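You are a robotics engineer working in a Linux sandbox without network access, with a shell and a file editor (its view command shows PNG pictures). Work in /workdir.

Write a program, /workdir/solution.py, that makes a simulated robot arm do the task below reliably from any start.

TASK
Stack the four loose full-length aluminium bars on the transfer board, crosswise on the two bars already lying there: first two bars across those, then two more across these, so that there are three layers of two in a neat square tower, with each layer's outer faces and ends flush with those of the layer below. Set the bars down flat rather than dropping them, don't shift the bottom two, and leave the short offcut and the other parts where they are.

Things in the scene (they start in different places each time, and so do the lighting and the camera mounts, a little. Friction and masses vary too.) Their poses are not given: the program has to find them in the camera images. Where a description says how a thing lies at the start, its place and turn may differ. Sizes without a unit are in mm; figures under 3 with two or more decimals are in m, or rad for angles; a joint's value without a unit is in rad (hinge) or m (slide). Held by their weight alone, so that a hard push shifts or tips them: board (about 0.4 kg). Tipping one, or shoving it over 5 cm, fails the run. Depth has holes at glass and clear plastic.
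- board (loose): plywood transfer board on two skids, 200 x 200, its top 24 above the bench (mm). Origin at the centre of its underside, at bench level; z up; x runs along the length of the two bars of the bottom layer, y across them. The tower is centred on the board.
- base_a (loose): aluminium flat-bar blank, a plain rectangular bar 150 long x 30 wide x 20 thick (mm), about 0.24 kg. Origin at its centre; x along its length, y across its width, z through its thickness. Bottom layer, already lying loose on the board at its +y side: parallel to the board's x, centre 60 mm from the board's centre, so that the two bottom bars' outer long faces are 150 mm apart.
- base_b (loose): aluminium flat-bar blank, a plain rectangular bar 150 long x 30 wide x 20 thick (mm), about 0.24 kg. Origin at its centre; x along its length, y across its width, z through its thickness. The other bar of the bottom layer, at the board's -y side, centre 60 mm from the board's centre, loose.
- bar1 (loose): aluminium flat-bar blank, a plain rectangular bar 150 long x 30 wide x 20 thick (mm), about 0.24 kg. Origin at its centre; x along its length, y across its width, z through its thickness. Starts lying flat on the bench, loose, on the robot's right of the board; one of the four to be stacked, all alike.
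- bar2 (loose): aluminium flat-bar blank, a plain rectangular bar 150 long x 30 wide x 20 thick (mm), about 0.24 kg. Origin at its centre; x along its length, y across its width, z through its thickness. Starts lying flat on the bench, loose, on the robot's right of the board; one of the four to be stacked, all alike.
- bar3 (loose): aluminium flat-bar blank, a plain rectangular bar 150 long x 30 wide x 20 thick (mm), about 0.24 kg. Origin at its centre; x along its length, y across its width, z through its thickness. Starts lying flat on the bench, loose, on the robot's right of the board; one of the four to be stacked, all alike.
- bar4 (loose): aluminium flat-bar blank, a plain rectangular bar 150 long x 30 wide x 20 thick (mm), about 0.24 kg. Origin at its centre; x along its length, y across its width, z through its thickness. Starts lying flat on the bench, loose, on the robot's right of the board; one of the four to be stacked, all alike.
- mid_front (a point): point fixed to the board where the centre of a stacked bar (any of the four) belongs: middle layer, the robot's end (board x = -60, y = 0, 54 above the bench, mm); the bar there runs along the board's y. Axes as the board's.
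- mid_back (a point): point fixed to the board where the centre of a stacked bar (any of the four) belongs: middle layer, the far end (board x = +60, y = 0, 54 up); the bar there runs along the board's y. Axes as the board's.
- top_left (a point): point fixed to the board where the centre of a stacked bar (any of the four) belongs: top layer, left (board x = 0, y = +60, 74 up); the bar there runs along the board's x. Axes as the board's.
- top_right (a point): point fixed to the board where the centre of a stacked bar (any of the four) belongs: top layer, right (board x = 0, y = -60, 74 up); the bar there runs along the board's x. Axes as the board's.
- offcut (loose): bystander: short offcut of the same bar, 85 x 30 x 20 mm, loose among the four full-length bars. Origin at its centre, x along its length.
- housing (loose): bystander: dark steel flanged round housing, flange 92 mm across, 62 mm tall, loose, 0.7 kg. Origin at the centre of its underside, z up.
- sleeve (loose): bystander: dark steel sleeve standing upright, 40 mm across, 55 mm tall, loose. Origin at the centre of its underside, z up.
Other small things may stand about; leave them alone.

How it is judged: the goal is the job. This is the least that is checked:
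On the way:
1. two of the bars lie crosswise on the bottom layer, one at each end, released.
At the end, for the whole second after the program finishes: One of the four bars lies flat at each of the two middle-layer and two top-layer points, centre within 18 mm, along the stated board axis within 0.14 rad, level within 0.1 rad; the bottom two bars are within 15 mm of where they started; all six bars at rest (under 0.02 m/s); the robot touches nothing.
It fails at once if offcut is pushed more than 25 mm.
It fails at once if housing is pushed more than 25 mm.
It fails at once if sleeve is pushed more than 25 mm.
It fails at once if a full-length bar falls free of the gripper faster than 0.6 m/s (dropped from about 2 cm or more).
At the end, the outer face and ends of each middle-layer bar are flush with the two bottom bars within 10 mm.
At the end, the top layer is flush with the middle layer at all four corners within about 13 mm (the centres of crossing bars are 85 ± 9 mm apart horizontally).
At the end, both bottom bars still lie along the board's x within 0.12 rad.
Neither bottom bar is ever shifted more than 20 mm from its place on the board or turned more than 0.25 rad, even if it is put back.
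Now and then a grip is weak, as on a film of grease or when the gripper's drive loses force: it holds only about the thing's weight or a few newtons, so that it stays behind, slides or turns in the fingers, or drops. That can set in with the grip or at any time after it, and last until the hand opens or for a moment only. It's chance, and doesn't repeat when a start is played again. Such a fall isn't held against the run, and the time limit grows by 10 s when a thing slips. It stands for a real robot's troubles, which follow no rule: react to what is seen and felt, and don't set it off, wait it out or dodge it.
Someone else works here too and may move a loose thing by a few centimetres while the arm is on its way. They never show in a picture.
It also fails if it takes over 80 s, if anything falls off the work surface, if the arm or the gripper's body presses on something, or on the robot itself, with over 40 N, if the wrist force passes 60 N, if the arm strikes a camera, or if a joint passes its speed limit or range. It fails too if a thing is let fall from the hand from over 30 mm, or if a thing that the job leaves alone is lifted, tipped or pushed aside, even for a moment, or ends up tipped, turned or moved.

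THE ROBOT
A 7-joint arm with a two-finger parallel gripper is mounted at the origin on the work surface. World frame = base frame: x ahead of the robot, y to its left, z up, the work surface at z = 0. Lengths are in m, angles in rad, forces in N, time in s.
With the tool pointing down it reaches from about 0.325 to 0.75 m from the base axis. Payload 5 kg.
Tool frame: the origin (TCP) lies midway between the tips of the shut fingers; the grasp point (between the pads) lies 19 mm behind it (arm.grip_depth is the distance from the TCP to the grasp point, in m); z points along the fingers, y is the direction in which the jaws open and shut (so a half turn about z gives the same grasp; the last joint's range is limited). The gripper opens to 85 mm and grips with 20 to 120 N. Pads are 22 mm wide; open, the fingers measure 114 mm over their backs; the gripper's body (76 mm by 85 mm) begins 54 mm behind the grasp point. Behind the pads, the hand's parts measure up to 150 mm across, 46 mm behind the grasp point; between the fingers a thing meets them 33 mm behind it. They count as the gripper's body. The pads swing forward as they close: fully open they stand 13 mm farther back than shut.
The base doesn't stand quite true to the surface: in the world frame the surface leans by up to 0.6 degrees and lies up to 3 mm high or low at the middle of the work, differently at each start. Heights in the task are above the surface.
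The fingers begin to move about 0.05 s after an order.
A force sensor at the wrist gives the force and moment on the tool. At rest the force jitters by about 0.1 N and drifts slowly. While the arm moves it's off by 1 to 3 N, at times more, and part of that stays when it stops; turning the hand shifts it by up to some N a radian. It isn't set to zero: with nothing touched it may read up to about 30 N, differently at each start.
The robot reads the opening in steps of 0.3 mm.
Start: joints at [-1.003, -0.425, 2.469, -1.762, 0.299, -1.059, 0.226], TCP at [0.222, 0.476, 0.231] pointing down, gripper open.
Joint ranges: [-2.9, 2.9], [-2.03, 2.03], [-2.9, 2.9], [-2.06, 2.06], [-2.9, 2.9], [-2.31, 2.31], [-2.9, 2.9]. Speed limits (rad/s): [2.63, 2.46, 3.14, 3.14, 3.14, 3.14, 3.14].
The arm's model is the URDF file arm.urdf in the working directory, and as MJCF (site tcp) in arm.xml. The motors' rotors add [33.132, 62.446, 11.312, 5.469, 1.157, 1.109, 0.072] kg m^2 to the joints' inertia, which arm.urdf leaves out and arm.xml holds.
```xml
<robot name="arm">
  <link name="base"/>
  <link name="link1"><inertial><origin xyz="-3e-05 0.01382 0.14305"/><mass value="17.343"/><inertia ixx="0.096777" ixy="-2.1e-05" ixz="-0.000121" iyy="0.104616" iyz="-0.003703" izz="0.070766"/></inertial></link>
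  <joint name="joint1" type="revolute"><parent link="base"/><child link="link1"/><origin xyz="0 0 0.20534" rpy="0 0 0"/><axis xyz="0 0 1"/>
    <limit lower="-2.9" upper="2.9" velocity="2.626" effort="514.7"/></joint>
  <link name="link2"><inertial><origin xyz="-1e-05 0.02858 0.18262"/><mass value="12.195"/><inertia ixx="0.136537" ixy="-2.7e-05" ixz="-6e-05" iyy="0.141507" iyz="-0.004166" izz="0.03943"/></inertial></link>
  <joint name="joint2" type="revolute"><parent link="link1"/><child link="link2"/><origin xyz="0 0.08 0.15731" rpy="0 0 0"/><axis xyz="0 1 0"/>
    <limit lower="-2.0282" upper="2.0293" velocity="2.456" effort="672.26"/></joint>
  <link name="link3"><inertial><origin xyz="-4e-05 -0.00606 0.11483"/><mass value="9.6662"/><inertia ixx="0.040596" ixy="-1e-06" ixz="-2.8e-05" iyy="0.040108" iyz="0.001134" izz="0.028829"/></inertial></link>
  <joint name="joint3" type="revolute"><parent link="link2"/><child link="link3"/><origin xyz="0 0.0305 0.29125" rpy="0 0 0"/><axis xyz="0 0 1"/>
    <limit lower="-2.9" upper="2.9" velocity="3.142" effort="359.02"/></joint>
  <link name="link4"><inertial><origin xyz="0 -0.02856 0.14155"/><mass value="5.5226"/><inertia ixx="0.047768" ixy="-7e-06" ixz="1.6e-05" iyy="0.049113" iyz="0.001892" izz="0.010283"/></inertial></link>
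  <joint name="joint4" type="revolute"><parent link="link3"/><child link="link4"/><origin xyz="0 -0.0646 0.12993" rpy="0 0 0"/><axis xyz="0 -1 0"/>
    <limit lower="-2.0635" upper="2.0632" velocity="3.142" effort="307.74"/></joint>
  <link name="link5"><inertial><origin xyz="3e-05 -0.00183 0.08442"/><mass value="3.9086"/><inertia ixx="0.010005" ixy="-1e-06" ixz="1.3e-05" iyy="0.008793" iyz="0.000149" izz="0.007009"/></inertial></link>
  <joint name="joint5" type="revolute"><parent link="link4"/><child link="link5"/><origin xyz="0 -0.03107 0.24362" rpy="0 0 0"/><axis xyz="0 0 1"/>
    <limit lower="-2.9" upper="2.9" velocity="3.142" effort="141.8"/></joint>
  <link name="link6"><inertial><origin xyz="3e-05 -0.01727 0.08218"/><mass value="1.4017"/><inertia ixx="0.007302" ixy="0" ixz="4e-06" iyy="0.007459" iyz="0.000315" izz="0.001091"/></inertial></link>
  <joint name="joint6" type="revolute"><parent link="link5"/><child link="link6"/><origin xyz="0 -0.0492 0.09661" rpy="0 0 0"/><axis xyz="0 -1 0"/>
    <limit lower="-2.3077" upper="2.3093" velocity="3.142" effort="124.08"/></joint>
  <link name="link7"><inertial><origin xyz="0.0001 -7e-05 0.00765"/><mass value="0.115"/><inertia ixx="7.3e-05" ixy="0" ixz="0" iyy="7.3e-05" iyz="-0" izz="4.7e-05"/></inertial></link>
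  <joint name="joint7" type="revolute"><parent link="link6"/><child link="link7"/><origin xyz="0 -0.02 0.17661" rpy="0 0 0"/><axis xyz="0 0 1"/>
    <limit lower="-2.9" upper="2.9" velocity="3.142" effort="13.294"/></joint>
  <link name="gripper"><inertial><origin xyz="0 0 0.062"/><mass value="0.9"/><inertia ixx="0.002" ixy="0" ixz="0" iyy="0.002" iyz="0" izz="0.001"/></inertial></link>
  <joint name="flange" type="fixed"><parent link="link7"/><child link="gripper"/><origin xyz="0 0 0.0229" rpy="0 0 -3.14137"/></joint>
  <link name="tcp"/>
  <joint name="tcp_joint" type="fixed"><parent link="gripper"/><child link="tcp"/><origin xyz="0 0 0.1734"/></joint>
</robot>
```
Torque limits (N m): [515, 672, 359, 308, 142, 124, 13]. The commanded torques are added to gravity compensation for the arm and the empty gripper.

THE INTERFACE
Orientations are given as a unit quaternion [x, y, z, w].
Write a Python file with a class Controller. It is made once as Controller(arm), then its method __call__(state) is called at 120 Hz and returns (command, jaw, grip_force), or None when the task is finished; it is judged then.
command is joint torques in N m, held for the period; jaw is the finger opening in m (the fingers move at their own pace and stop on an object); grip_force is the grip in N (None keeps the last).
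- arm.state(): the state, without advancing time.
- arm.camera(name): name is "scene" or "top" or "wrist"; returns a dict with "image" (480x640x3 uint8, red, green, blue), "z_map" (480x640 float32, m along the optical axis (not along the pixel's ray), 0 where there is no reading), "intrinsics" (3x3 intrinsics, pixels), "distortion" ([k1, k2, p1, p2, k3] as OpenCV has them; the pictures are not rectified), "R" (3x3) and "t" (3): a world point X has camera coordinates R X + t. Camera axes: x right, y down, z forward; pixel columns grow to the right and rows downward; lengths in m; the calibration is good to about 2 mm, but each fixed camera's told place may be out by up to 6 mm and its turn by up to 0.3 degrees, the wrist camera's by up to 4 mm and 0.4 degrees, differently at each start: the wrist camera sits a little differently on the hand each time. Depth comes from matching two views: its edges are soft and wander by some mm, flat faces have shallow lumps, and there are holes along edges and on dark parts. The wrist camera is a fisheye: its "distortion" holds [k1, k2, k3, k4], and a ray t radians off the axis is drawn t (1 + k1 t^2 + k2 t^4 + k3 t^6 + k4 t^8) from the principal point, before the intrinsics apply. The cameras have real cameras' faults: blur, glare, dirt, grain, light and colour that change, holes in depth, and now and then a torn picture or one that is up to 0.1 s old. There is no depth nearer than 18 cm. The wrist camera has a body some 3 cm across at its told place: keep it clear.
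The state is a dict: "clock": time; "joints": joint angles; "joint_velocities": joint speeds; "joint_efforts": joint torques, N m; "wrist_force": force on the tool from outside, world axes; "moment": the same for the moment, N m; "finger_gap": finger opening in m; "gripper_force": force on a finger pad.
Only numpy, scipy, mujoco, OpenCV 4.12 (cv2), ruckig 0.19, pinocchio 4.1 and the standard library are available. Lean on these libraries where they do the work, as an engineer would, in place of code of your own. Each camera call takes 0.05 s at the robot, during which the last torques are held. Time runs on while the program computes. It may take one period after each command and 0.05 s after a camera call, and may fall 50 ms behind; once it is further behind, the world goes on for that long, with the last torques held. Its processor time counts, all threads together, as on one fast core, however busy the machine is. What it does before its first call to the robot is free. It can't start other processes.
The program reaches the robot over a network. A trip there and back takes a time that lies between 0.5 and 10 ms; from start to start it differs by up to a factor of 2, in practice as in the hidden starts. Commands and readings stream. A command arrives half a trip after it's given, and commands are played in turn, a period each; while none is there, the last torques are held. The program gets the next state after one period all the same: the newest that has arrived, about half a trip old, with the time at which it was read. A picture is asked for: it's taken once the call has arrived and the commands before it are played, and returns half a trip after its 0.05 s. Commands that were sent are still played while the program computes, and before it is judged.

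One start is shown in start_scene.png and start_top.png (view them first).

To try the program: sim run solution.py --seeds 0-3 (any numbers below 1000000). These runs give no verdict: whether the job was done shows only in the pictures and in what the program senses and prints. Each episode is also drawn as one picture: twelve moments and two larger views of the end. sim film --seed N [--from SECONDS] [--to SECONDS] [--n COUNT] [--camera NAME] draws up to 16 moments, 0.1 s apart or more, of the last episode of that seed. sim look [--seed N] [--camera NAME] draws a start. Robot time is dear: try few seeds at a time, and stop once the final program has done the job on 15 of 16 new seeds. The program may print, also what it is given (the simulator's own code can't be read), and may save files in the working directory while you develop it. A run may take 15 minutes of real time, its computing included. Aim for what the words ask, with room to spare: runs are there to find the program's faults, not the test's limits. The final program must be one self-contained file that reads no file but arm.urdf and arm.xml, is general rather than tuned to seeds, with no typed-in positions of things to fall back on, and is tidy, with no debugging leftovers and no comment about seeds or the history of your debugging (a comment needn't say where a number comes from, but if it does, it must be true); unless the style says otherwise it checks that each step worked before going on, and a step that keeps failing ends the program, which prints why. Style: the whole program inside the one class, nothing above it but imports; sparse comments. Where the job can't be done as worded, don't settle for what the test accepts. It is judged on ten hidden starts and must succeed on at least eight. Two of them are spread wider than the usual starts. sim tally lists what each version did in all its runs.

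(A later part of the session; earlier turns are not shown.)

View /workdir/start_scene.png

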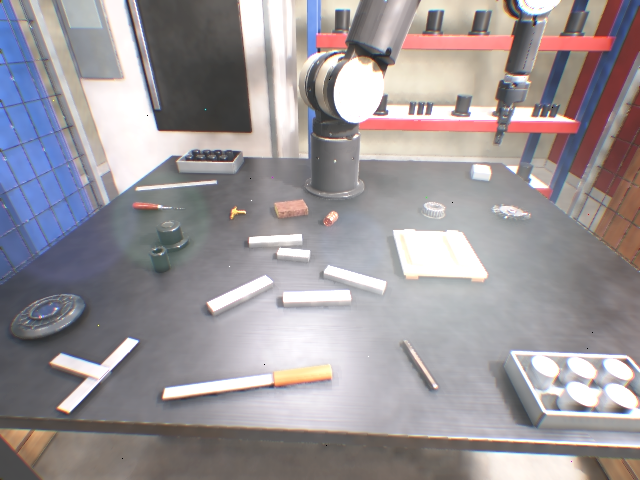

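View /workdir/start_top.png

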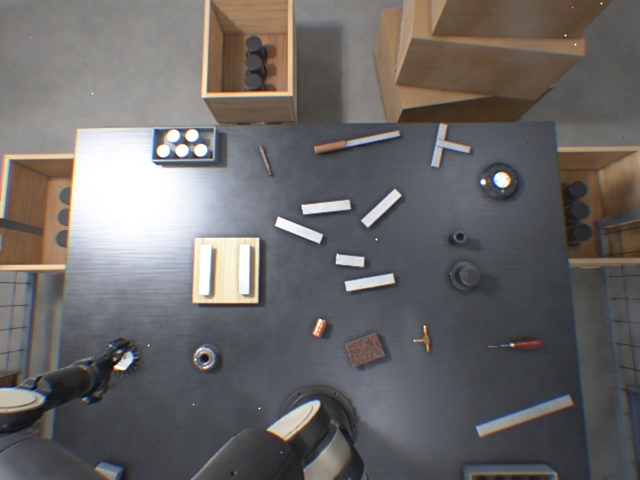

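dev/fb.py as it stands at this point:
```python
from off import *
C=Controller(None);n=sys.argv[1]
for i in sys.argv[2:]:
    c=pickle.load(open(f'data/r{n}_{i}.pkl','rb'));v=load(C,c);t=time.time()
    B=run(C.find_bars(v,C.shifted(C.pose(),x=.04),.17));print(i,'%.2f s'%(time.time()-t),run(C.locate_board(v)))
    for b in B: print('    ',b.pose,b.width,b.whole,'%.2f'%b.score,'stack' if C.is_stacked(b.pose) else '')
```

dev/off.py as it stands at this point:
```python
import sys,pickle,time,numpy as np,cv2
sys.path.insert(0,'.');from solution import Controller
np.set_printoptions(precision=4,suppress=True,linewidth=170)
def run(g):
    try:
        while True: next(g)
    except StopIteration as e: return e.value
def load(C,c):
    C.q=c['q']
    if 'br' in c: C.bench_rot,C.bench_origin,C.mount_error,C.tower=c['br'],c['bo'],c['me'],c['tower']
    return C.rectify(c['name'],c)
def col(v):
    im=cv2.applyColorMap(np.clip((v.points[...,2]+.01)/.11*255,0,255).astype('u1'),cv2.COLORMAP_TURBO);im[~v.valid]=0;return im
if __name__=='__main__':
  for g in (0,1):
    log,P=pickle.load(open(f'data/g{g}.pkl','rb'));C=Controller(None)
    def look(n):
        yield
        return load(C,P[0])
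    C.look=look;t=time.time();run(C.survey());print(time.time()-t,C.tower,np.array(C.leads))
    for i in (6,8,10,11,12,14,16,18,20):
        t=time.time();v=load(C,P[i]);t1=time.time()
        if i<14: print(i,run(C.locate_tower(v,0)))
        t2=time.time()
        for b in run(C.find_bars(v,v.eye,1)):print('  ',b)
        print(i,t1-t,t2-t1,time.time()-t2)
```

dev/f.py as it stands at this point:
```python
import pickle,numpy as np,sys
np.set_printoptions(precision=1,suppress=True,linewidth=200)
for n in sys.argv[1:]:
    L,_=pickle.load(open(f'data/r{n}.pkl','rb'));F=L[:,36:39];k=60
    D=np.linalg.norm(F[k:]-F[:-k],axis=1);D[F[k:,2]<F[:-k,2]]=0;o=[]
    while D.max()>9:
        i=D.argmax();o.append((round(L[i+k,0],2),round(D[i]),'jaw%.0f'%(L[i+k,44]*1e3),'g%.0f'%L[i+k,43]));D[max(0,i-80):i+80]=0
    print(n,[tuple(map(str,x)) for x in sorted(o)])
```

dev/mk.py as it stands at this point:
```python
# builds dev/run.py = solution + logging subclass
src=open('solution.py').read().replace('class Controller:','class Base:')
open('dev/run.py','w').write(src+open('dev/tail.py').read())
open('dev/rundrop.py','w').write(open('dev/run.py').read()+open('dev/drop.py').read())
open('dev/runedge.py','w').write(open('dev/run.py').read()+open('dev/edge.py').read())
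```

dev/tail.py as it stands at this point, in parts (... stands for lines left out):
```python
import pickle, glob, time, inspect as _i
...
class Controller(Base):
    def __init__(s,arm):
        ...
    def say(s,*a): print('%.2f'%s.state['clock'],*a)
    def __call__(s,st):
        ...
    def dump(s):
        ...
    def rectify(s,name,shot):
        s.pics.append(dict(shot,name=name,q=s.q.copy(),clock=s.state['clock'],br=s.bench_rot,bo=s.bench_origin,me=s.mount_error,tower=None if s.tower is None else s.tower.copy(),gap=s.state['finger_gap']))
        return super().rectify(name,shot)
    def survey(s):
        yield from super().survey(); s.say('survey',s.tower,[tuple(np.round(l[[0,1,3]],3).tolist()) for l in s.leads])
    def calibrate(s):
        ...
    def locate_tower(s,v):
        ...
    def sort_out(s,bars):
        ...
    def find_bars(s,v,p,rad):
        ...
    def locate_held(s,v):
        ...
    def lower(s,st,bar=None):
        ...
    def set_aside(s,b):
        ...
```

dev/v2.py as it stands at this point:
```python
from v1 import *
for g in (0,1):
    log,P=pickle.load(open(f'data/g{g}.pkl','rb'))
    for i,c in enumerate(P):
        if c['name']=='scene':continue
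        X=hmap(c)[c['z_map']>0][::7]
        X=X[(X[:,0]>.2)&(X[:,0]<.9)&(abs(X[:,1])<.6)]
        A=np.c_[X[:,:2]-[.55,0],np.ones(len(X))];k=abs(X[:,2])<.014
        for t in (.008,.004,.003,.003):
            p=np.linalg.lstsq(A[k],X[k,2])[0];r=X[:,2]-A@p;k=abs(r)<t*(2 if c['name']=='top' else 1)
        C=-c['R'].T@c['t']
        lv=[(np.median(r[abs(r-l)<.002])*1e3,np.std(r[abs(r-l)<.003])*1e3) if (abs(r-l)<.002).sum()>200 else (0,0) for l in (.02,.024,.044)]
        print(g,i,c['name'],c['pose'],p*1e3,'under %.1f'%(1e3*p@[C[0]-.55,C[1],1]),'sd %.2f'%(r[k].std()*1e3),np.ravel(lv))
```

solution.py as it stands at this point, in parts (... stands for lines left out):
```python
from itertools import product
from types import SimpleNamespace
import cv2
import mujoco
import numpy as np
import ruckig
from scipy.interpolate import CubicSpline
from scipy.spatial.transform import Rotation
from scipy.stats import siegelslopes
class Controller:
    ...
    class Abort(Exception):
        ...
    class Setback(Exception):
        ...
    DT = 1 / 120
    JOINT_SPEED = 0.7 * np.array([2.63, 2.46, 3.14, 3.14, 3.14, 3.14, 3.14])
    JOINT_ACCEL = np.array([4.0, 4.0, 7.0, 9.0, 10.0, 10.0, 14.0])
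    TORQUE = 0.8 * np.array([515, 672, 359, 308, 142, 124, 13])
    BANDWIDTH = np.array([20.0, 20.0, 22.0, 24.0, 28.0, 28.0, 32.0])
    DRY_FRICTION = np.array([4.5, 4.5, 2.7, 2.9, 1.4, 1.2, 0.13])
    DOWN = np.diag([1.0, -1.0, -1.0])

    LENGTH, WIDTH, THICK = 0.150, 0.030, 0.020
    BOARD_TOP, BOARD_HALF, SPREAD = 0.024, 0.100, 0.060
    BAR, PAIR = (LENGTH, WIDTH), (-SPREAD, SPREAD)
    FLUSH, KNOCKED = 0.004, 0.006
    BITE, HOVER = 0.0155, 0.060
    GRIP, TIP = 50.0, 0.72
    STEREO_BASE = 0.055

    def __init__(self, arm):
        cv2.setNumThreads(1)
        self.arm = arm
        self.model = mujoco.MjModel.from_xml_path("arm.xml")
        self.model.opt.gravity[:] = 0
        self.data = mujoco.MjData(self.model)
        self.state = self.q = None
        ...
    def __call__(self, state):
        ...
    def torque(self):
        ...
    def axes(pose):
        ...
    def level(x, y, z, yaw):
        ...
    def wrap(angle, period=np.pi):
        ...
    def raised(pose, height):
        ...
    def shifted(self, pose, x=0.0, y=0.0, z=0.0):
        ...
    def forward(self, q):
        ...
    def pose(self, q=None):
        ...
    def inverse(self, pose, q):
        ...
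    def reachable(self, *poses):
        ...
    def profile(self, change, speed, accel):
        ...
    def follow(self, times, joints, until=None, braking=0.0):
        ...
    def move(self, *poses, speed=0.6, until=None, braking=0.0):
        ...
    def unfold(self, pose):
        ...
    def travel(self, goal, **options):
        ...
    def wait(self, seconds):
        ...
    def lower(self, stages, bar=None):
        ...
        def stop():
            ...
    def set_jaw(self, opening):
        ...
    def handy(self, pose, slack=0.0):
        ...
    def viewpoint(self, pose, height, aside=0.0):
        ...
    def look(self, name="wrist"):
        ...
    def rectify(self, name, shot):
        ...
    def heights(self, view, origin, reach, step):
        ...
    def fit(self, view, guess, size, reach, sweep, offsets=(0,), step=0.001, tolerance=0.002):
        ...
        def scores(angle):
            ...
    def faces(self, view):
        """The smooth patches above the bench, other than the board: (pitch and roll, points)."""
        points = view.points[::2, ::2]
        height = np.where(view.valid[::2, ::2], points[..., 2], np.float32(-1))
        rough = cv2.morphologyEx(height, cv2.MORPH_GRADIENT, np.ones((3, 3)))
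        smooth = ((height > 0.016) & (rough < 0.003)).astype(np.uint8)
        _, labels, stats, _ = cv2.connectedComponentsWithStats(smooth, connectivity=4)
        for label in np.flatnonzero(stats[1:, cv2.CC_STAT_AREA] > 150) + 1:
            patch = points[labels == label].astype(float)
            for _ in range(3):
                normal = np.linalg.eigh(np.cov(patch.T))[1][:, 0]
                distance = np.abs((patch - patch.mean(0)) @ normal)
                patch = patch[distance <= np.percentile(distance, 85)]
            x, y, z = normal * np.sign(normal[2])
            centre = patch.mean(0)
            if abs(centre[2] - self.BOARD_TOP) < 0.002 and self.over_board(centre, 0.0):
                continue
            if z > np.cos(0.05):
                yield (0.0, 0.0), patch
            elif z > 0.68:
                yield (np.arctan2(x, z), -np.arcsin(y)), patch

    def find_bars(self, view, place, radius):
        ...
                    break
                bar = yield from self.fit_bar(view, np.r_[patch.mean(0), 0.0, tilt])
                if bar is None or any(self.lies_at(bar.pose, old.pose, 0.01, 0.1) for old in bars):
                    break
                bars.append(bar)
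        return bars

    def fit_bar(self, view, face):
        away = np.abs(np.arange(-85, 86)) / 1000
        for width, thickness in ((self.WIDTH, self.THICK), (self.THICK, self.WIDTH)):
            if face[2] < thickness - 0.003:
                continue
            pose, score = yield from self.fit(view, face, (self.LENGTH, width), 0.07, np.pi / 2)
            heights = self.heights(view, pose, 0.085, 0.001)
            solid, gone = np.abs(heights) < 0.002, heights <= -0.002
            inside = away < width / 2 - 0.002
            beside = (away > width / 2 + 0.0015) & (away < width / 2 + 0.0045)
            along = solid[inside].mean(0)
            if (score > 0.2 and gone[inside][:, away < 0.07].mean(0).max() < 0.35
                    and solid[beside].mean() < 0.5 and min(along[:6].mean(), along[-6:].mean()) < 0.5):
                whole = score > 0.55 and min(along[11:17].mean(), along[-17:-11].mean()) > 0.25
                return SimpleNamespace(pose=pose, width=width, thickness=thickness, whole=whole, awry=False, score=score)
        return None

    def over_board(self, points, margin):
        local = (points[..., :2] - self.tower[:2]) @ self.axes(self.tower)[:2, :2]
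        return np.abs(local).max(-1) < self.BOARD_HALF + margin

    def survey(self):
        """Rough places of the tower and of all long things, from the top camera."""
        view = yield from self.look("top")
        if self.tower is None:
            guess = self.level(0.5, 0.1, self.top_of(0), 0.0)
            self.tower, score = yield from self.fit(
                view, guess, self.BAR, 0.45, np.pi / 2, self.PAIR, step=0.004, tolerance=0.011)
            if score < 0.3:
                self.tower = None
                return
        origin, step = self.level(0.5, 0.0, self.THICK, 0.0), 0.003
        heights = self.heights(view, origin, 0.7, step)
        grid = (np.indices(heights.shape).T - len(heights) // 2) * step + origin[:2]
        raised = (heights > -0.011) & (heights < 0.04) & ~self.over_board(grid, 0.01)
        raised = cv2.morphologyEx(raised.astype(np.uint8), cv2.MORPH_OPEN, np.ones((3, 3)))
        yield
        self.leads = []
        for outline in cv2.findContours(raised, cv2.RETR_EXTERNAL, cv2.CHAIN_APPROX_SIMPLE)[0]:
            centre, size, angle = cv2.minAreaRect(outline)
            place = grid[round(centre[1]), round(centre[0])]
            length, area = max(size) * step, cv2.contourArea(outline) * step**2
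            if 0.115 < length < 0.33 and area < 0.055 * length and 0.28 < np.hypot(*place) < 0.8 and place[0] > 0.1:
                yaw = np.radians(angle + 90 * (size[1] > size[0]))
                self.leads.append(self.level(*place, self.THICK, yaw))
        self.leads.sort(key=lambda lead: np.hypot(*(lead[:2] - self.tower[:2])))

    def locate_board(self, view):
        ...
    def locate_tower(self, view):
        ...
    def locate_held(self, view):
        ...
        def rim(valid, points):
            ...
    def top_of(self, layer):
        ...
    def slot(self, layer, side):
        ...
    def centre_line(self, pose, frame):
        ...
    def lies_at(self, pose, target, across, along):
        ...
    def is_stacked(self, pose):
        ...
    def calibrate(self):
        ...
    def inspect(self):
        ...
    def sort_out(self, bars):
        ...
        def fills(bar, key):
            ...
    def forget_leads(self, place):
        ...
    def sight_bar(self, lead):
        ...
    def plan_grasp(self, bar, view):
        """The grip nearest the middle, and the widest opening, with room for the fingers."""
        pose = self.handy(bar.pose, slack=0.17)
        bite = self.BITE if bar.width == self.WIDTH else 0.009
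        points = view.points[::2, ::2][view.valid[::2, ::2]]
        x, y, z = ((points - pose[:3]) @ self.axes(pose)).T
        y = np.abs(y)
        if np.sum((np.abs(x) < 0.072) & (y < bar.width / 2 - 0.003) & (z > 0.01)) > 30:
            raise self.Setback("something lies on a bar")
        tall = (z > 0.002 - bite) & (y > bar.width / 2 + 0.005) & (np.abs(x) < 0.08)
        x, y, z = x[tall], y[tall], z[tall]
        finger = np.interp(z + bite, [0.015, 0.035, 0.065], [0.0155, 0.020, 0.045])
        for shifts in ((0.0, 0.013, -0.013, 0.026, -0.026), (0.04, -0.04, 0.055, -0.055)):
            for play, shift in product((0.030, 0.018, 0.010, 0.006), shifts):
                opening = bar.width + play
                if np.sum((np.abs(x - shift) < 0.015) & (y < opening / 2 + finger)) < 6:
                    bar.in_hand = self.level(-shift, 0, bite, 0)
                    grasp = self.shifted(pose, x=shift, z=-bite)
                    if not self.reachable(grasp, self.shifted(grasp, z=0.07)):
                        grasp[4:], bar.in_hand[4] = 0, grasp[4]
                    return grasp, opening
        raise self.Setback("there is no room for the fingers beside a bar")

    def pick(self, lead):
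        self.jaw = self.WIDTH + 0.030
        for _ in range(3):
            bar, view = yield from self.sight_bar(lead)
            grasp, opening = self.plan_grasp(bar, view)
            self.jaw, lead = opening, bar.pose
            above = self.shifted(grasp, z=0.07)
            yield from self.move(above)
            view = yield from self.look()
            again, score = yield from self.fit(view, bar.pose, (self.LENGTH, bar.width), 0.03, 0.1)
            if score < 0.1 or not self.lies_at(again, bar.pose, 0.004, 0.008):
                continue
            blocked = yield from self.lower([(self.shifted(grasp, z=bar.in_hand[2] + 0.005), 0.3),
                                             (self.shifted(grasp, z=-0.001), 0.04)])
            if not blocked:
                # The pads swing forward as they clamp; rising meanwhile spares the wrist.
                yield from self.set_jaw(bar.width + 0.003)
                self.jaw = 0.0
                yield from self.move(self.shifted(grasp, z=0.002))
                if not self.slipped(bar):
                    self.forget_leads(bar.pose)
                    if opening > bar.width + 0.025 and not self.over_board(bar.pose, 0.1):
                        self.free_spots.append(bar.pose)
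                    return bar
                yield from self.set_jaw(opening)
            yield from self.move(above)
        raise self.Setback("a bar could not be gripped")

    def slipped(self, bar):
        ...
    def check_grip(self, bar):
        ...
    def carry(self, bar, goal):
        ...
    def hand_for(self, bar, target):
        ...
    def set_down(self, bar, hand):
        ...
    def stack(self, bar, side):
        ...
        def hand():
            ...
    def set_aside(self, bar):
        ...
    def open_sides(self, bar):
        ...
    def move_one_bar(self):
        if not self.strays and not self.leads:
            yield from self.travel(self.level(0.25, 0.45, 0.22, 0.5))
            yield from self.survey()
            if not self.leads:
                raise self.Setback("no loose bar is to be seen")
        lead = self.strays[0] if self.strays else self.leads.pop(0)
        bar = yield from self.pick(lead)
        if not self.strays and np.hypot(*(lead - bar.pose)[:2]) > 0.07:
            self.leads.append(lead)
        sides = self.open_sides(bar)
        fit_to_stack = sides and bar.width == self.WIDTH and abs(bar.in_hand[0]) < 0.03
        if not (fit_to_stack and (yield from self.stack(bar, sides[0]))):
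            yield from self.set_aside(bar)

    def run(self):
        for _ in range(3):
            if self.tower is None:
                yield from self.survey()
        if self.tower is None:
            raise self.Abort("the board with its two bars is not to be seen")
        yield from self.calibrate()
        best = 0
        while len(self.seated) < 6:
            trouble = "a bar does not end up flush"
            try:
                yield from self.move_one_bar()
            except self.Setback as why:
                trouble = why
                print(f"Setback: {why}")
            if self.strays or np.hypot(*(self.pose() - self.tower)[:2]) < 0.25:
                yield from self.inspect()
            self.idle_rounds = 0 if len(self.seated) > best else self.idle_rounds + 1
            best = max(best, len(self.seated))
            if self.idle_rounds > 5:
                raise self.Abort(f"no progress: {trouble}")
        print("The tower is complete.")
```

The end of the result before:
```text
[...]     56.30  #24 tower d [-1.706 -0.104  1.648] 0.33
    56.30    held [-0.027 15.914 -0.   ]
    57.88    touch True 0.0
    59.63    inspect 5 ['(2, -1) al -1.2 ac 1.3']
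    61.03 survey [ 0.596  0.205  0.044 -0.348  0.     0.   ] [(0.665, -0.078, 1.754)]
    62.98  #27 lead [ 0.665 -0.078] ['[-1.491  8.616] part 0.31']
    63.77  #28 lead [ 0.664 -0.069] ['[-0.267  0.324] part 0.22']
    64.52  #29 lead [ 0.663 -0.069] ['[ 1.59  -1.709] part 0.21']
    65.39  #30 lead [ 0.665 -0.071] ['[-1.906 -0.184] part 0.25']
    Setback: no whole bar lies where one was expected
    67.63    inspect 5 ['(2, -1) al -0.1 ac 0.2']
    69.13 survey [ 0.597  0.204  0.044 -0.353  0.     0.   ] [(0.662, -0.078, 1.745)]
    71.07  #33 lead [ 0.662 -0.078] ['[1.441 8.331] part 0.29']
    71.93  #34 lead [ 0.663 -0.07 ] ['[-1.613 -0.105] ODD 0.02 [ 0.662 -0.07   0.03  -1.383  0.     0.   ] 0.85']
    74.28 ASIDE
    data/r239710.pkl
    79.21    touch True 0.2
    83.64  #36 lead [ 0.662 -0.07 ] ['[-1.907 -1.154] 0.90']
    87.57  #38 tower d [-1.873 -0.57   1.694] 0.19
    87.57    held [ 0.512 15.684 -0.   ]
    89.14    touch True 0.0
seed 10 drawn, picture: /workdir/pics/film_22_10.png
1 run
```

```bash
cd /workdir; python - <<'E'
s=open('solution.py').read()
def rep(a,b,new):
    global s
    i=s.index(a);j=s.index(b,i);s=s[:i]+new+s[j:]
rep("    def fit_bar(","    def over_board(",'''    def fit_bar(self, view, face):
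        """The bar, flat or on its edge, that best explains the face; None if neither does."""
        sections = [(self.WIDTH, self.THICK)]
        if face[2] > self.WIDTH - 0.003 and abs(self.wrap(face[2] - self.BOARD_TOP, self.THICK)) > 0.002:
            sections.append((self.THICK, self.WIDTH))
        away = np.abs(np.arange(-85, 86)) / 1000
        bars = []
        for width, thickness in sections:
            pose, score = yield from self.fit(view, face, (self.LENGTH, width), 0.07, np.pi / 2)
            heights = self.heights(view, pose, 0.085, 0.001)
            solid, gone = np.abs(heights) < 0.002, heights <= -0.002
            inside = away < width / 2 - 0.002
            along = solid[inside].mean(0)
            broken = gone[inside][:, away < 0.07].mean(0).max() > 0.35
            too_wide = solid[np.abs(away - width / 2 - 0.003) < 0.0015].mean() > 0.5
            too_long = min(along[:6].mean(), along[-6:].mean()) > 0.5
            if score > 0.2 and not (broken or too_wide or too_long):
                whole = score > 0.55 and min(along[11:17].mean(), along[-17:-11].mean()) > 0.25
                bars.append(SimpleNamespace(pose=pose, width=width, thickness=thickness,
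                                            score=score, whole=whole, awry=False))
        return max(bars, key=lambda bar: bar.score, default=None)

''')
s=s.replace('''        finger = np.interp(z + bite, [0.015, 0.035, 0.065], [0.0155, 0.020, 0.045])
''','''        thick = np.interp(z + bite, [0.015, 0.035, 0.065], [0.0155, 0.020, 0.045])
        wide = np.interp(z + bite, [0.035, 0.07], [0.015, 0.04])
''').replace("(np.abs(x - shift) < 0.015) & (y < opening / 2 + finger)","(np.abs(x - shift) < wide) & (y < opening / 2 + thick)").replace("(np.abs(x) < 0.08)\n        x, y","(np.abs(x) < 0.1)\n        x, y")
s=s.replace("self.level(0.25, 0.45, 0.22, 0.5)","self.level(*self.PARK)").replace("    DOWN =","    PARK = (0.33, 0.45, 0.22, 0.5)\n    DOWN =")
s=s.replace('''            trouble = "a bar does not end up flush"
            try:
                yield from self.move_one_bar()
            except self.Setback as why:
                trouble = why
                print(f"Setback: {why}")
            if self.strays or np.hypot(*(self.pose() - self.tower)[:2]) < 0.25:
                yield from self.inspect()
''','''            trouble, changed = "a bar does not end up flush", True
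            try:
                yield from self.move_one_bar()
            except self.Setback as why:
                print(f"Setback: {why}")
                trouble, changed = why, np.hypot(*(self.pose() - self.tower)[:2]) < 0.25
            if changed or self.strays:
                yield from self.inspect()
''')
s=s.replace('''    def survey(self):
        """Rough places of the tower and of all long things, from the top camera."""
        view = yield from self.look("top")''','''    def survey(self, camera):
        """Rough places of the tower and of all long things, from a fixed camera."""
        view = yield from self.look(camera)''')
s=s.replace('''            yield from self.survey()
            if not self.leads:
''','''            for camera in self.SURVEY:
                if not self.leads:
                    yield from self.survey(camera)
            if not self.leads:
''').replace('''        for _ in range(3):
            if self.tower is None:
                yield from self.survey()''','''        for camera in self.SURVEY:
            if self.tower is None:
                yield from self.survey(camera)''').replace("    STEREO_BASE = 0.055\n","    STEREO_BASE = 0.055\n    SURVEY = (\"top\", \"top\", \"scene\")\n")
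open('solution.py','w').write(s)
t=open('dev/tail.py').read().replace("def survey(s):","def survey(s,c):").replace("super().survey()","super().survey(c)");open('dev/tail.py','w').write(t)
E
python dev/fb.py 239710 11 12 13 14 27 28
cat > dev/sv.py <<'E'
from off import *
for g in (0,1):
  log,P=pickle.load(open(f'data/g{g}.pkl','rb'))
  for i in (0,1,3,4):
    C=Controller(None)
    def look(n):
        yield
        return load(C,P[i])
    f=C.fit
    def fit(*a,**k):
        r=yield from f(*a,**k);print('score',r[1]);return r
    C.look=look;C.fit=fit;run(C.survey('x'));print(P[i]['name'],C.tower,[l[[0,1,3]] for l in C.leads])
E
python dev/sv.py; cat -n solution.py
```

```text
11 0.21 s (array([ 0.5899,  0.2236,  0.024 , -0.8603,  0.    ,  0.    ]), np.float32(0.0))
     [ 0.648  -0.2065  0.0199 -1.4572  0.      0.    ] 0.03 False 0.31 
     [ 0.6619 -0.0704  0.03   -1.3781  0.      0.    ] 0.02 True 0.88 
12 0.21 s (array([ 0.5936,  0.2299,  0.024 , -0.8602,  0.    ,  0.    ]), np.float32(0.0))
     [ 0.6486 -0.2063  0.02   -1.4418  0.      0.    ] 0.03 False 0.38 
     [ 0.6615 -0.0701  0.0301 -1.3775  0.      0.    ] 0.02 True 0.89 
13 0.20 s (array([ 0.5972,  0.2329,  0.024 , -0.8602,  0.    ,  0.    ]), np.float32(0.0))
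     [ 0.6495 -0.2058  0.0198 -1.4372  0.      0.    ] 0.03 False 0.40 
     [ 0.6619 -0.0709  0.03   -1.3828  0.      0.    ] 0.02 True 0.89 
14 0.19 s (array([ 0.5997,  0.2091,  0.024 , -0.4208,  0.    ,  0.    ]), np.float32(0.017860692))
     [ 0.6496 -0.2065  0.0199 -1.4257  0.      0.    ] 0.03 False 0.36 
     [ 0.6613 -0.0708  0.03   -1.3827  0.      0.    ] 0.02 True 0.88 
27 0.15 s (array([ 0.5926,  0.2149,  0.024 , -0.8579,  0.    ,  0.    ]), np.float32(0.0))
     [ 0.6616 -0.0697  0.03   -1.3859  0.      0.    ] 0.02 True 0.89 
28 0.15 s (array([ 0.589 ,  0.2301,  0.024 , -0.8578,  0.    ,  0.    ]), np.float32(0.0))
     [ 0.6613 -0.0693  0.03   -1.3778  0.      0.    ] 0.02 True 0.89 
score 0.6162591
top [0.483  0.3136 0.044  0.4718 0.     0.    ] [array([0.653 , 0.027 , 1.5708]), array([ 0.515 , -0.117 ,  1.6517]), array([ 0.707 , -0.135 ,  1.0191]), array([ 0.416 , -0.357 ,  1.9196])]
score 0.59871954
top [0.4813 0.3126 0.044  0.4697 0.     0.    ] [array([0.653 , 0.027 , 1.5708]), array([ 0.515 , -0.117 ,  1.6041]), array([ 0.707 , -0.135 ,  1.0517]), array([ 0.416 , -0.354 ,  1.9832])]
score 0.8936527
scene [0.4853 0.3016 0.044  0.4275 0.     0.    ] [array([0.653 , 0.027 , 1.5708]), array([ 0.521 , -0.123 ,  1.6705]), array([ 0.71  , -0.138 ,  0.9908]), array([ 0.425 , -0.36  ,  1.8925]), array([ 0.524 , -0.501 ,  0.3148])]
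score 0.95857316
scene [0.4869 0.3028 0.044  0.4335 0.     0.    ] [array([0.653 , 0.027 , 1.5708]), array([ 0.518 , -0.126 ,  1.6643]), array([ 0.707 , -0.141 ,  1.0153]), array([ 0.425 , -0.36  ,  1.8925]), array([ 0.521 , -0.504 ,  0.2954])]
score 0.66109586
top [ 0.5351  0.3439  0.044  -0.0857  0.      0.    ] [array([0.446 , 0.048 , 1.8925]), array([0.635 , 0.039 , 1.5708]), array([ 0.428 , -0.189 ,  1.5708]), array([ 0.659 , -0.261 ,  1.8158])]
score 0.69300926
top [ 0.5358  0.3462  0.044  -0.1134  0.      0.    ] [array([0.446 , 0.048 , 1.8925]), array([0.635 , 0.042 , 1.5958]), array([ 0.425 , -0.189 ,  1.5084]), array([ 0.659 , -0.258 ,  1.7943])]
score 0.93510675
scene [ 0.5452  0.338   0.044  -0.1391  0.      0.    ] [array([0.449 , 0.048 , 1.8925]), array([0.635 , 0.042 , 1.6757]), array([ 0.431 , -0.186 ,  1.5708]), array([ 0.665 , -0.264 ,  1.8491]), array([ 0.374 , -0.459 ,  0.4214])]
score 0.94046664
scene [ 0.5426  0.3384  0.044  -0.1436  0.      0.    ] [array([0.452 , 0.045 , 1.8925]), array([0.638 , 0.045 , 1.6539]), array([ 0.434 , -0.186 ,  1.6208]), array([ 0.665 , -0.264 ,  1.8348])]
     1	from itertools import product
     2	from types import SimpleNamespace
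     3	
     4	import cv2
     5	import mujoco
     6	import numpy as np
     7	import ruckig
     8	from scipy.interpolate import CubicSpline
     9	from scipy.spatial.transform import Rotation
    10	from scipy.stats import siegelslopes
    11	
    12	
    13	class Controller:
    14	    """Stacks four bars crosswise on the two that lie on the board.
    15	
    16	    The job is a generator that is advanced once per control period. A pose is
    17	    (x, y, z, yaw, pitch, roll) in the bench frame; at zero angles the tool points down.
    18	    A bar's pose is that of the middle of its upper face.
    19	    """
    20	
    21	    class Abort(Exception):
    22	        """The job cannot go on."""
    23	
    24	    class Setback(Exception):
    25	        """A step failed, and may be tried again."""
    26	
    27	    DT = 1 / 120
    28	    JOINT_SPEED = 0.7 * np.array([2.63, 2.46, 3.14, 3.14, 3.14, 3.14, 3.14])
    29	    JOINT_ACCEL = np.array([4.0, 4.0, 7.0, 9.0, 10.0, 10.0, 14.0])
    30	    TORQUE = 0.8 * np.array([515, 672, 359, 308, 142, 124, 13])
    31	    BANDWIDTH = np.array([20.0, 20.0, 22.0, 24.0, 28.0, 28.0, 32.0])
    32	    DRY_FRICTION = np.array([4.5, 4.5, 2.7, 2.9, 1.4, 1.2, 0.13])
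    33	    PARK = (0.33, 0.45, 0.22, 0.5)
    34	    DOWN = np.diag([1.0, -1.0, -1.0])
    35	
    36	    LENGTH, WIDTH, THICK = 0.150, 0.030, 0.020
    37	    BOARD_TOP, BOARD_HALF, SPREAD = 0.024, 0.100, 0.060
    38	    BAR, PAIR = (LENGTH, WIDTH), (-SPREAD, SPREAD)
    39	    FLUSH, KNOCKED = 0.004, 0.006
    40	    BITE, HOVER = 0.0155, 0.060
    41	    GRIP, TIP = 50.0, 0.72
    42	    STEREO_BASE = 0.055
    43	    SURVEY = ("top", "top", "scene")
    44	
    45	    def __init__(self, arm):
    46	        cv2.setNumThreads(1)
    47	        self.arm = arm
    48	        self.model = mujoco.MjModel.from_xml_path("arm.xml")
    49	        self.model.opt.gravity[:] = 0
    50	        self.data = mujoco.MjData(self.model)
    51	        self.state = self.q = None
    52	        self.dq, self.ddq, self.integral = np.zeros((3, 7))
    53	        self.jaw = 0.085
    54	        self.coasting = False
    55	        self.bench_rot, self.bench_origin = np.eye(3), np.zeros(3)
    56	        self.mount_error = np.zeros(3)
    57	        self.rays = {}
    58	        self.tower = self.tower_on_board = None
    59	        self.layer, self.seated = 1, [(0, -1), (0, 1)]
    60	        self.strays, self.leads, self.free_spots = [], [], []
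    61	        self.idle_rounds = 0
    62	        self.job = self.run()
    63	
    64	    def __call__(self, state):
    65	        self.state = state
    66	        if self.q is None:
    67	            self.q = np.array(state["joints"])
    68	        try:
    69	            next(self.job)
    70	        except StopIteration:
    71	            return None
    72	        except self.Abort as why:
    73	            print(f"Stopped: {why}")
    74	            return None
    75	        return self.torque(), self.jaw, self.GRIP
    76	
    77	    # Motion
    78	
    79	    def torque(self):
    80	        if self.coasting:
    81	            return self.integral
    82	        model, data, w = self.model, self.data, self.BANDWIDTH
    83	        data.qpos[:], data.qvel[:] = self.state["joints"], self.dq
    84	        mujoco.mj_forward(model, data)
    85	        mass = np.zeros((7, 7))
    86	        mujoco.mj_fullM(model, data, mass)
    87	        error = self.q - self.state["joints"]
    88	        rate_error = self.dq - self.state["joint_velocities"]
    89	        self.integral = self.integral + mass @ (0.2 * w**3 * error) * self.DT
    90	        torque = mass @ (self.ddq + w**2 * error + 1.6 * w * rate_error) + data.qfrc_bias
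    91	        torque += self.integral + self.DRY_FRICTION * np.tanh(self.dq / 0.01)
    92	        return np.clip(torque, -self.TORQUE, self.TORQUE)
    93	
    94	    @staticmethod
    95	    def axes(pose):
    96	        return Rotation.from_euler("ZYX", pose[3:]).as_matrix()
    97	
    98	    @staticmethod
    99	    def level(x, y, z, yaw):
   100	        return np.array([x, y, z, yaw, 0.0, 0.0])
   101	
   102	    @staticmethod
   103	    def wrap(angle, period=np.pi):
   104	        return (angle + period / 2) % period - period / 2
   105	
   106	    @staticmethod
   107	    def raised(pose, height):
   108	        return pose + [0, 0, height, 0, 0, 0]
   109	
   110	    def shifted(self, pose, x=0.0, y=0.0, z=0.0):
   111	        return np.r_[pose[:3] + self.axes(pose) @ [x, y, z], pose[3:]]
   112	
   113	    def forward(self, q):
   114	        self.data.qpos[:] = q
   115	        mujoco.mj_kinematics(self.model, self.data)
   116	        return self.data.site_xpos[0].copy(), self.data.site_xmat[0].reshape(3, 3).copy()
   117	
   118	    def pose(self, q=None):
   119	        point, rot = self.forward(self.q if q is None else q)
   120	        angles = Rotation.from_matrix(self.bench_rot.T @ rot @ self.DOWN).as_euler("ZYX")
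   121	        return np.r_[self.bench_rot.T @ (point - self.bench_origin), angles]
   122	
   123	    def inverse(self, pose, q):
   124	        point = self.bench_rot @ pose[:3] + self.bench_origin
   125	        rot = self.bench_rot @ self.axes(pose) @ self.DOWN
   126	        # Swinging the elbow with the radius keeps joint 4 off its stop and off full stretch.
   127	        stretch = np.hypot(*(point - 0.373 * rot[:, 2])[:2]) - 0.52
   128	        swivel = 3 * stretch + 12 * stretch**3
   129	        jac = np.zeros((7, 7))
   130	        jac[6, 2] = 1
   131	        for _ in range(40):
   132	            now_point, now_rot = self.forward(q)
   133	            turn = cv2.Rodrigues(rot @ now_rot.T)[0].ravel()
   134	            error = np.r_[point - now_point, turn, swivel - q[2]]
   135	            if np.abs(error).max() < 1e-6:
   136	                low, high = self.model.jnt_range.T
   137	                if np.all((q > low + 0.02) & (q < high - 0.02)):
   138	                    return q
   139	                break
   140	            mujoco.mj_comPos(self.model, self.data)
   141	            mujoco.mj_jacSite(self.model, self.data, jac[:3], jac[3:6], 0)
   142	            step = np.linalg.solve(jac.T @ jac + 1e-6 * np.eye(7), jac.T @ error)
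   143	            q = q + step * min(1, 0.3 / np.abs(step).max())
   144	        raise self.Abort(f"the pose {np.round(pose, 3)} is out of reach")
   145	
   146	    def reachable(self, *poses):
   147	        try:
   148	            for pose in poses:
   149	                self.inverse(pose, self.q)
   150	        except self.Abort:
   151	            return False
   152	        return True
   153	
   154	    def profile(self, change, speed, accel):
   155	        limits = ruckig.InputParameter(len(change))
   156	        limits.synchronization = ruckig.Synchronization.Phase
   157	        limits.current_position, limits.target_position = np.zeros(len(change)), change
   158	        limits.max_velocity, limits.max_acceleration, limits.max_jerk = speed, accel, 8 * accel
   159	        trajectory = ruckig.Trajectory(len(change))
   160	        ruckig.Ruckig(len(change)).calculate(limits, trajectory)
   161	        return trajectory
   162	
   163	    def follow(self, times, joints, until=None, braking=0.0):
   164	        """Tracks a joint path within the limits; True if `until` cut it short."""
   165	        path = CubicSpline(times, joints, bc_type="clamped")
   166	        rate = min(1, (self.JOINT_SPEED / (np.abs(path(times, 1)) + 1e-9)).min(),
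   167	                   np.sqrt(self.JOINT_ACCEL / (np.abs(path(times, 2)) + 1e-9)).min())
   168	        t, slowing, stopped = 0.0, 0.0, False
   169	        while t < times[-1] and rate > 0:
   170	            self.q, self.dq = path(t), path(t, 1) * rate
   171	            self.ddq = path(t, 2) * rate**2 - path(t, 1) * slowing
   172	            yield
   173	            if until and not stopped and until():
   174	                stopped, slowing = True, rate / max(braking, self.DT / 2)
   175	            rate -= slowing * self.DT
   176	            t += rate * self.DT
   177	        if not stopped:
   178	            self.q = path(times[-1])
   179	        self.dq, self.ddq = np.zeros((2, 7))
   180	        return stopped
   181	
   182	    def move(self, *poses, speed=0.6, until=None, braking=0.0):
   183	        """Goes through the poses in straight legs that overlap a little in time."""
   184	        start = self.pose()
   185	        legs, begin, end = [], 0.0, 0.05
   186	        for change in np.diff([start, *poses], axis=0):
   187	            leg = self.profile(change, np.repeat([speed, 2.0], 3), np.repeat([1.6, 7.0], 3))
   188	            legs.append((begin, leg))
   189	            end = max(end, begin + leg.duration)
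   190	            begin += leg.duration - min(0.25, 0.4 * leg.duration)
   191	        times = np.linspace(0, end, int(end / 0.04) + 4)
   192	        joints = [self.q]
   193	        for t in times[1:]:
   194	            pose = start + sum(np.array(leg.at_time(np.clip(t - t0, 0, leg.duration))[0])
   195	                               for t0, leg in legs)
   196	            joints.append(self.inverse(pose, joints[-1]))
   197	            if len(joints) % 16 == 0:
   198	                yield
   199	        return (yield from self.follow(times, joints, until, braking))
   200	
   201	    def unfold(self, pose):
   202	        """Joint move from the start posture into the working posture."""
   203	        bearing = np.arctan2(pose[1], pose[0])
   204	        goal = self.inverse(pose, np.array([bearing, 0.6, 0, -1.4, 0, -1.1, bearing - pose[3]]))
   205	        leg = self.profile(goal - self.q, self.JOINT_SPEED, 0.8 * self.JOINT_ACCEL)
   206	        times = np.linspace(0, leg.duration, 50)
   207	        yield from self.follow(times, [self.q + leg.at_time(t)[0] for t in times])
   208	
   209	    def travel(self, goal, **options):
   210	        """Goes to a goal above the work, rising first if the hand is low."""
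   211	        start = self.pose()
   212	        rise = min(goal[2] - start[2], 0.085)
   213	        lift = [self.raised(start, rise)] if start[2] < 0.11 and rise > 0.005 else []
   214	        return (yield from self.move(*lift, goal, **options))
   215	
   216	    def wait(self, seconds):
   217	        for _ in range(round(seconds / self.DT)):
   218	            yield
   219	
   220	    def lower(self, stages, bar=None):
   221	        """Goes to each (pose, speed) in turn; True if a touch or a slip of the bar stops it."""
   222	        rest = self.state["wrist_force"][2]
   223	
   224	        def stop():
   225	            return self.state["wrist_force"][2] - rest > 10 or (bar and self.slipped(bar))
   226	
   227	        for pose, speed in stages:
   228	            if (yield from self.move(pose, speed=speed, until=stop, braking=0.1 * (speed > 0.1))):
   229	                return True
   230	        return False
   231	
   232	    def set_jaw(self, opening):
   233	        self.jaw = opening
   234	        yield from self.wait(0.1)
   235	        for _ in range(25):
   236	            before = self.state["finger_gap"]
   237	            yield from self.wait(0.06)
   238	            if abs(self.state["finger_gap"] - before) < 0.0005:
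   239	                return
   240	
   241	    def handy(self, pose, slack=0.0):
   242	        """The pose or its half turn, whichever the last joint can get to sooner."""
   243	        mid_range, now = np.arctan2(pose[1], pose[0]) - 0.275, self.pose()[3]
   244	        yaws = {k: pose[3] + k * np.pi for k in range(-2, 3)}
   245	        k = min((k for k, yaw in yaws.items() if abs(yaw - mid_range) < 1.9 + slack and abs(yaw) < 3),
   246	                key=lambda k: abs(yaws[k] - now))
   247	        return np.r_[pose[:3], yaws[k], pose[4:] * (-1) ** abs(k)]
   248	
   249	    def viewpoint(self, pose, height, aside=0.0):
< truncated lines 282-584 >
...      self.bench_origin = np.array([0, 0, height - plane[:2] @ middle])
   553	        self.tower, _ = yield from self.locate_tower(self.rectify("wrist", view.shot))
   554	
   555	    def inspect(self):
   556	        """Looks at the tower: which slots are filled flush, and what else lies on the board."""
   557	        for aside in (0.0, 0.0, 0.03, -0.03):
   558	            yaw = self.pose()[3] + self.wrap(self.tower[3] - self.pose()[3], np.pi / 2)
   559	            centre = self.handy(self.level(*self.tower[:3], yaw))
   560	            yield from self.travel(self.viewpoint(centre, self.top_of(self.layer) + 0.125, aside))
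   561	            view = yield from self.look()
   562	            tower, score = yield from self.locate_tower(view)
   563	            if score < 0.1:
   564	                continue
   565	            moved, self.tower = np.hypot(*(tower - self.tower)[:2]), tower
   566	            if moved > 0.015:
   567	                continue
   568	            bars = yield from self.find_bars(view, tower, 0.2)
   569	            known = len(self.seated)
   570	            self.sort_out(bars)
   571	            if len(self.seated) + len(self.strays) >= known:
   572	                return
   573	        if score < 0.1 or moved > 0.015:
   574	            raise self.Abort("the tower is not to be seen")
   575	
   576	    def sort_out(self, bars):
   577	        before, self.seated = self.seated, [(0, -1), (0, 1)]
   578	        bars = [bar for bar in bars if not self.is_stacked(bar.pose)]
   579	
   580	        def fills(bar, key):
   581	            across = self.KNOCKED if key in before or self.idle_rounds > 1 else self.FLUSH
   582	            # The ends of a bar that was found flush may since be hidden under the next layer.
   583	            along = 0.016 if key in before and not bar.whole else across
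   584	            return self.lies_at(bar.pose, self.slot(*key), across, along)
   585	
   586	        for self.layer in (1, 2):
   587	            keys = [(self.layer, -1), (self.layer, 1)]
   588	            self.seated += [key for key in keys if any(fills(bar, key) for bar in bars)]
   589	            if not all(key in self.seated for key in keys):
   590	                break
   591	        loose = sorted((bar for bar in bars if not self.is_stacked(bar.pose)),
   592	                       key=lambda bar: -bar.pose[2])
   593	        self.strays = [bar.pose for bar in loose if bar.pose[2] > self.BOARD_TOP + 0.01
   594	                       and self.over_board(bar.pose, 0.06)]
   595	        self.leads = [lead for lead in self.leads if not self.over_board(lead, 0.0)]
   596	        for bar in loose:
   597	            if bar.whole and bar.pose[2] <= self.BOARD_TOP + 0.01:
   598	                self.forget_leads(bar.pose)
   599	                self.leads.insert(0, bar.pose)
   600	
   601	    def forget_leads(self, place):
   602	        self.leads = [lead for lead in self.leads if np.hypot(*(lead - place)[:2]) > 0.05]
   603	
   604	    def sight_bar(self, lead):
   605	        """Hovers over the lead until a whole bar is in plain view there."""
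   606	        spot = lead
   607	        for attempt, aside in enumerate((0.0, 0.0, 0.03, -0.03)):
   608	            spot = self.handy(spot)
   609	            height = max(spot[2], self.THICK) + (0.13 if attempt else 0.10)
   610	            yield from self.travel(self.viewpoint(spot, height, aside))
   611	            view = yield from self.look()
   612	            bars = yield from self.find_bars(view, spot, 0.17 if attempt else 0.11)
   613	            bars = [bar for bar in bars if not self.is_stacked(bar.pose)]
   614	            if bars:
   615	                bar = min(bars, key=lambda bar: np.linalg.norm((bar.pose - spot)[:3] * [1, 1, 4])
   616	                          + 0.05 * (not bar.whole))
   617	                if bar.whole:
   618	                    return bar, view
   619	                spot = bar.pose
   620	            elif attempt:
   621	                break
   622	        raise self.Setback("no whole bar lies where one was expected")
   623	
   624	    def plan_grasp(self, bar, view):
   625	        """The grip nearest the middle, and the widest opening, with room for the fingers."""
   626	        pose = self.handy(bar.pose, slack=0.17)
   627	        bite = self.BITE if bar.width == self.WIDTH else 0.009
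   628	        points = view.points[::2, ::2][view.valid[::2, ::2]]
   629	        x, y, z = ((points - pose[:3]) @ self.axes(pose)).T
   630	        y = np.abs(y)
   631	        if np.sum((np.abs(x) < 0.072) & (y < bar.width / 2 - 0.003) & (z > 0.01)) > 30:
   632	            raise self.Setback("something lies on a bar")
   633	        tall = (z > 0.002 - bite) & (y > bar.width / 2 + 0.005) & (np.abs(x) < 0.1)
   634	        x, y, z = x[tall], y[tall], z[tall]
   635	        thick = np.interp(z + bite, [0.015, 0.035, 0.065], [0.0155, 0.020, 0.045])
   636	        wide = np.interp(z + bite, [0.035, 0.07], [0.015, 0.04])
   637	        for shifts in ((0.0, 0.013, -0.013, 0.026, -0.026), (0.04, -0.04, 0.055, -0.055)):
   638	            for play, shift in product((0.030, 0.018, 0.010, 0.006), shifts):
   639	                opening = bar.width + play
   640	                if np.sum((np.abs(x - shift) < wide) & (y < opening / 2 + thick)) < 6:
   641	                    bar.in_hand = self.level(-shift, 0, bite, 0)
   642	                    grasp = self.shifted(pose, x=shift, z=-bite)
   643	                    if not self.reachable(grasp, self.shifted(grasp, z=0.07)):
   644	                        grasp[4:], bar.in_hand[4] = 0, grasp[4]
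   645	                    return grasp, opening
   646	        raise self.Setback("there is no room for the fingers beside a bar")
   647	
   648	    def pick(self, lead):
   649	        self.jaw = self.WIDTH + 0.030
   650	        for _ in range(3):
   651	            bar, view = yield from self.sight_bar(lead)
   652	            grasp, opening = self.plan_grasp(bar, view)
   653	            self.jaw, lead = opening, bar.pose
   654	            above = self.shifted(grasp, z=0.07)
   655	            yield from self.move(above)
   656	            view = yield from self.look()
   657	            again, score = yield from self.fit(view, bar.pose, (self.LENGTH, bar.width), 0.03, 0.1)
   658	            if score < 0.1 or not self.lies_at(again, bar.pose, 0.004, 0.008):
   659	                continue
   660	            blocked = yield from self.lower([(self.shifted(grasp, z=bar.in_hand[2] + 0.005), 0.3),
   661	                                             (self.shifted(grasp, z=-0.001), 0.04)])
   662	            if not blocked:
   663	                # The pads swing forward as they clamp; rising meanwhile spares the wrist.
   664	                yield from self.set_jaw(bar.width + 0.003)
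   665	                self.jaw = 0.0
   666	                yield from self.move(self.shifted(grasp, z=0.002))
   667	                if not self.slipped(bar):
   668	                    self.forget_leads(bar.pose)
   669	                    if opening > bar.width + 0.025 and not self.over_board(bar.pose, 0.1):
   670	                        self.free_spots.append(bar.pose)
   671	                    return bar
   672	                yield from self.set_jaw(opening)
   673	            yield from self.move(above)
   674	        raise self.Setback("a bar could not be gripped")
   675	
   676	    def slipped(self, bar):
   677	        if abs(self.state["finger_gap"] - bar.width) > 0.005:
   678	            return True
   679	        bar.last_held = self.q
   680	        return False
   681	
   682	    def check_grip(self, bar):
   683	        if self.slipped(bar):
   684	            yield from self.set_jaw(0.0)
   685	            if self.state["finger_gap"] < 0.008:
   686	                hand = self.pose(bar.last_held)
   687	                self.leads.insert(0, self.level(*hand[:2], self.THICK, hand[3]))
   688	                raise self.Setback("a bar slipped from the fingers")
   689	            bar.width, bar.awry = self.state["finger_gap"], True
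   690	
   691	    def carry(self, bar, goal):
   692	        while (yield from self.travel(goal, speed=0.45, until=lambda: self.slipped(bar), braking=0.3)):
   693	            yield from self.check_grip(bar)
   694	
   695	    def hand_for(self, bar, target):
   696	        """The hand's pose that has the held bar at the target."""
   697	        hand = self.shifted(target, *(-bar.in_hand[:3] @ self.axes(bar.in_hand)))
   698	        hand[4] = np.clip(-bar.in_hand[4], -0.3, 0.3)
   699	        if not self.reachable(hand, self.raised(hand, self.HOVER)):
   700	            hand[4] = 0
   701	        return hand
   702	
   703	    def set_down(self, bar, hand):
   704	        """Lowers the bar, slowly at the last, and lets go if it is borne; False if it is not."""
   705	        hanging = self.state["wrist_force"][2]
   706	        stages = [(self.raised(hand, 0.035 if bar.awry else 0.016), 0.25),
   707	                  (self.raised(hand, 0.002), 0.02), (self.raised(hand, -0.008), 0.008)]
   708	        while (yield from self.lower(stages, bar)) and self.slipped(bar):
   709	            yield from self.check_grip(bar)
   710	            stages = stages[-2:]
   711	        if self.state["wrist_force"][2] - hanging < 1.5:
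   712	            return False
   713	        yield from self.set_jaw(bar.width + (0.008 if hand[5] else 0.016))
   714	        return True
   715	
   716	    def stack(self, bar, side):
   717	        """Carries the bar over a slot and sets it down; False if it is held too badly for that."""
   718	        yaw = self.handy(self.slot(self.layer, side))[3]
   719	
   720	        def hand():
   721	            slot = self.slot(self.layer, side)
   722	            return self.hand_for(bar, self.level(*slot[:3], yaw + self.wrap(slot[3] - yaw)))
   723	
   724	        for _ in range(3):
   725	            yield from self.carry(bar, self.raised(hand(), self.HOVER))
   726	            view = yield from self.look()
   727	            tower, score = yield from self.locate_tower(view)
   728	            yield from self.check_grip(bar)
   729	            moved = np.abs(tower - self.tower)[[0, 1, 3]] > [0.003, 0.003, 0.03]
   730	            if score < 0.1 or not moved.any():
   731	                break
   732	            self.tower = tower
   733	        seen = self.locate_held(view)
   734	        if seen is None or bar.awry:
   735	            bar.awry = True
   736	            return False
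   737	        if np.any(np.abs(seen - bar.in_hand)[[0, 2, 4]] > [0.0015, 0.004, 0.08]):
   738	            bar.in_hand = seen
   739	            yield from self.carry(bar, self.raised(hand(), 0.035))
   740	        return (yield from self.set_down(bar, hand()))
   741	
   742	    def set_aside(self, bar):
   743	        """Puts the held bar on a free spot of the bench, to be gripped anew."""
   744	        spot = self.free_spots.pop() if self.free_spots else bar.pose
   745	        target = self.handy(self.level(*spot[:2], bar.thickness, spot[3]))
   746	        hand = self.hand_for(bar, target)
   747	        yield from self.carry(bar, self.level(*hand[:2], max(self.pose()[2] + 0.03, 0.125), hand[3]))
   748	        if bar.thickness > self.THICK:
   749	            # A bar on its edge is stood on one corner, past its balance, so that it lies down.
   750	            target[2] = bar.thickness * np.cos(self.TIP) + bar.width / 2 * np.sin(self.TIP)
   751	            for target[5] in (self.TIP, -self.TIP):
   752	                hand = self.hand_for(bar, target)
   753	                if self.reachable(hand, self.raised(hand, self.HOVER)):
   754	                    break
   755	            yield from self.carry(bar, self.raised(hand, self.HOVER))
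   756	        if not (yield from self.set_down(bar, hand)):
   757	            raise self.Abort("a bar does not come to rest on the bench")
   758	        yield from self.move(self.shifted(self.pose(), z=0.05), speed=0.15)
   759	        self.leads.insert(0, self.level(*spot[:2], self.THICK, spot[3]))
   760	
   761	    def open_sides(self, bar):
   762	        """The layer's empty slots that no other bar blocks, in the order to fill them."""
   763	        others = [pose for pose in self.strays if not self.lies_at(pose, bar.pose, 0.02, 0.04)]
   764	        slots = {side: self.slot(self.layer, side) for side in (-1, 1)
   765	                 if (self.layer, side) not in self.seated}
   766	        sides = [side for side, slot in slots.items() if not any(
   767	            np.all(np.abs(self.centre_line(pose, slot))[:, :2] < [0.1, 0.05], 1).any()
   768	            for pose in others)]
   769	        return sorted(sides, reverse=not self.strays,
   770	                      key=lambda side: np.hypot(*(slots[side] - bar.pose)[:2]))
   771	
   772	    def move_one_bar(self):
   773	        if not self.strays and not self.leads:
   774	            yield from self.travel(self.level(*self.PARK))
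   775	            for camera in self.SURVEY:
   776	                if not self.leads:
   777	                    yield from self.survey(camera)
   778	            if not self.leads:
   779	                raise self.Setback("no loose bar is to be seen")
   780	        lead = self.strays[0] if self.strays else self.leads.pop(0)
   781	        bar = yield from self.pick(lead)
   782	        if not self.strays and np.hypot(*(lead - bar.pose)[:2]) > 0.07:
   783	            self.leads.append(lead)
   784	        sides = self.open_sides(bar)
   785	        fit_to_stack = sides and bar.width == self.WIDTH and abs(bar.in_hand[0]) < 0.03
   786	        if not (fit_to_stack and (yield from self.stack(bar, sides[0]))):
   787	            yield from self.set_aside(bar)
   788	
   789	    def run(self):
   790	        for camera in self.SURVEY:
   791	            if self.tower is None:
   792	                yield from self.survey(camera)
   793	        if self.tower is None:
   794	            raise self.Abort("the board with its two bars is not to be seen")
   795	        yield from self.calibrate()
   796	        best = 0
   797	        while len(self.seated) < 6:
   798	            trouble, changed = "a bar does not end up flush", True
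   799	            try:
   800	                yield from self.move_one_bar()
   801	            except self.Setback as why:
   802	                print(f"Setback: {why}")
   803	                trouble, changed = why, np.hypot(*(self.pose() - self.tower)[:2]) < 0.25
   804	            if changed or self.strays:
   805	                yield from self.inspect()
   806	            self.idle_rounds = 0 if len(self.seated) > best else self.idle_rounds + 1
   807	            best = max(best, len(self.seated))
   808	            if self.idle_rounds > 5:
   809	                raise self.Abort(f"no progress: {trouble}")
   810	        print("The tower is complete.")
```

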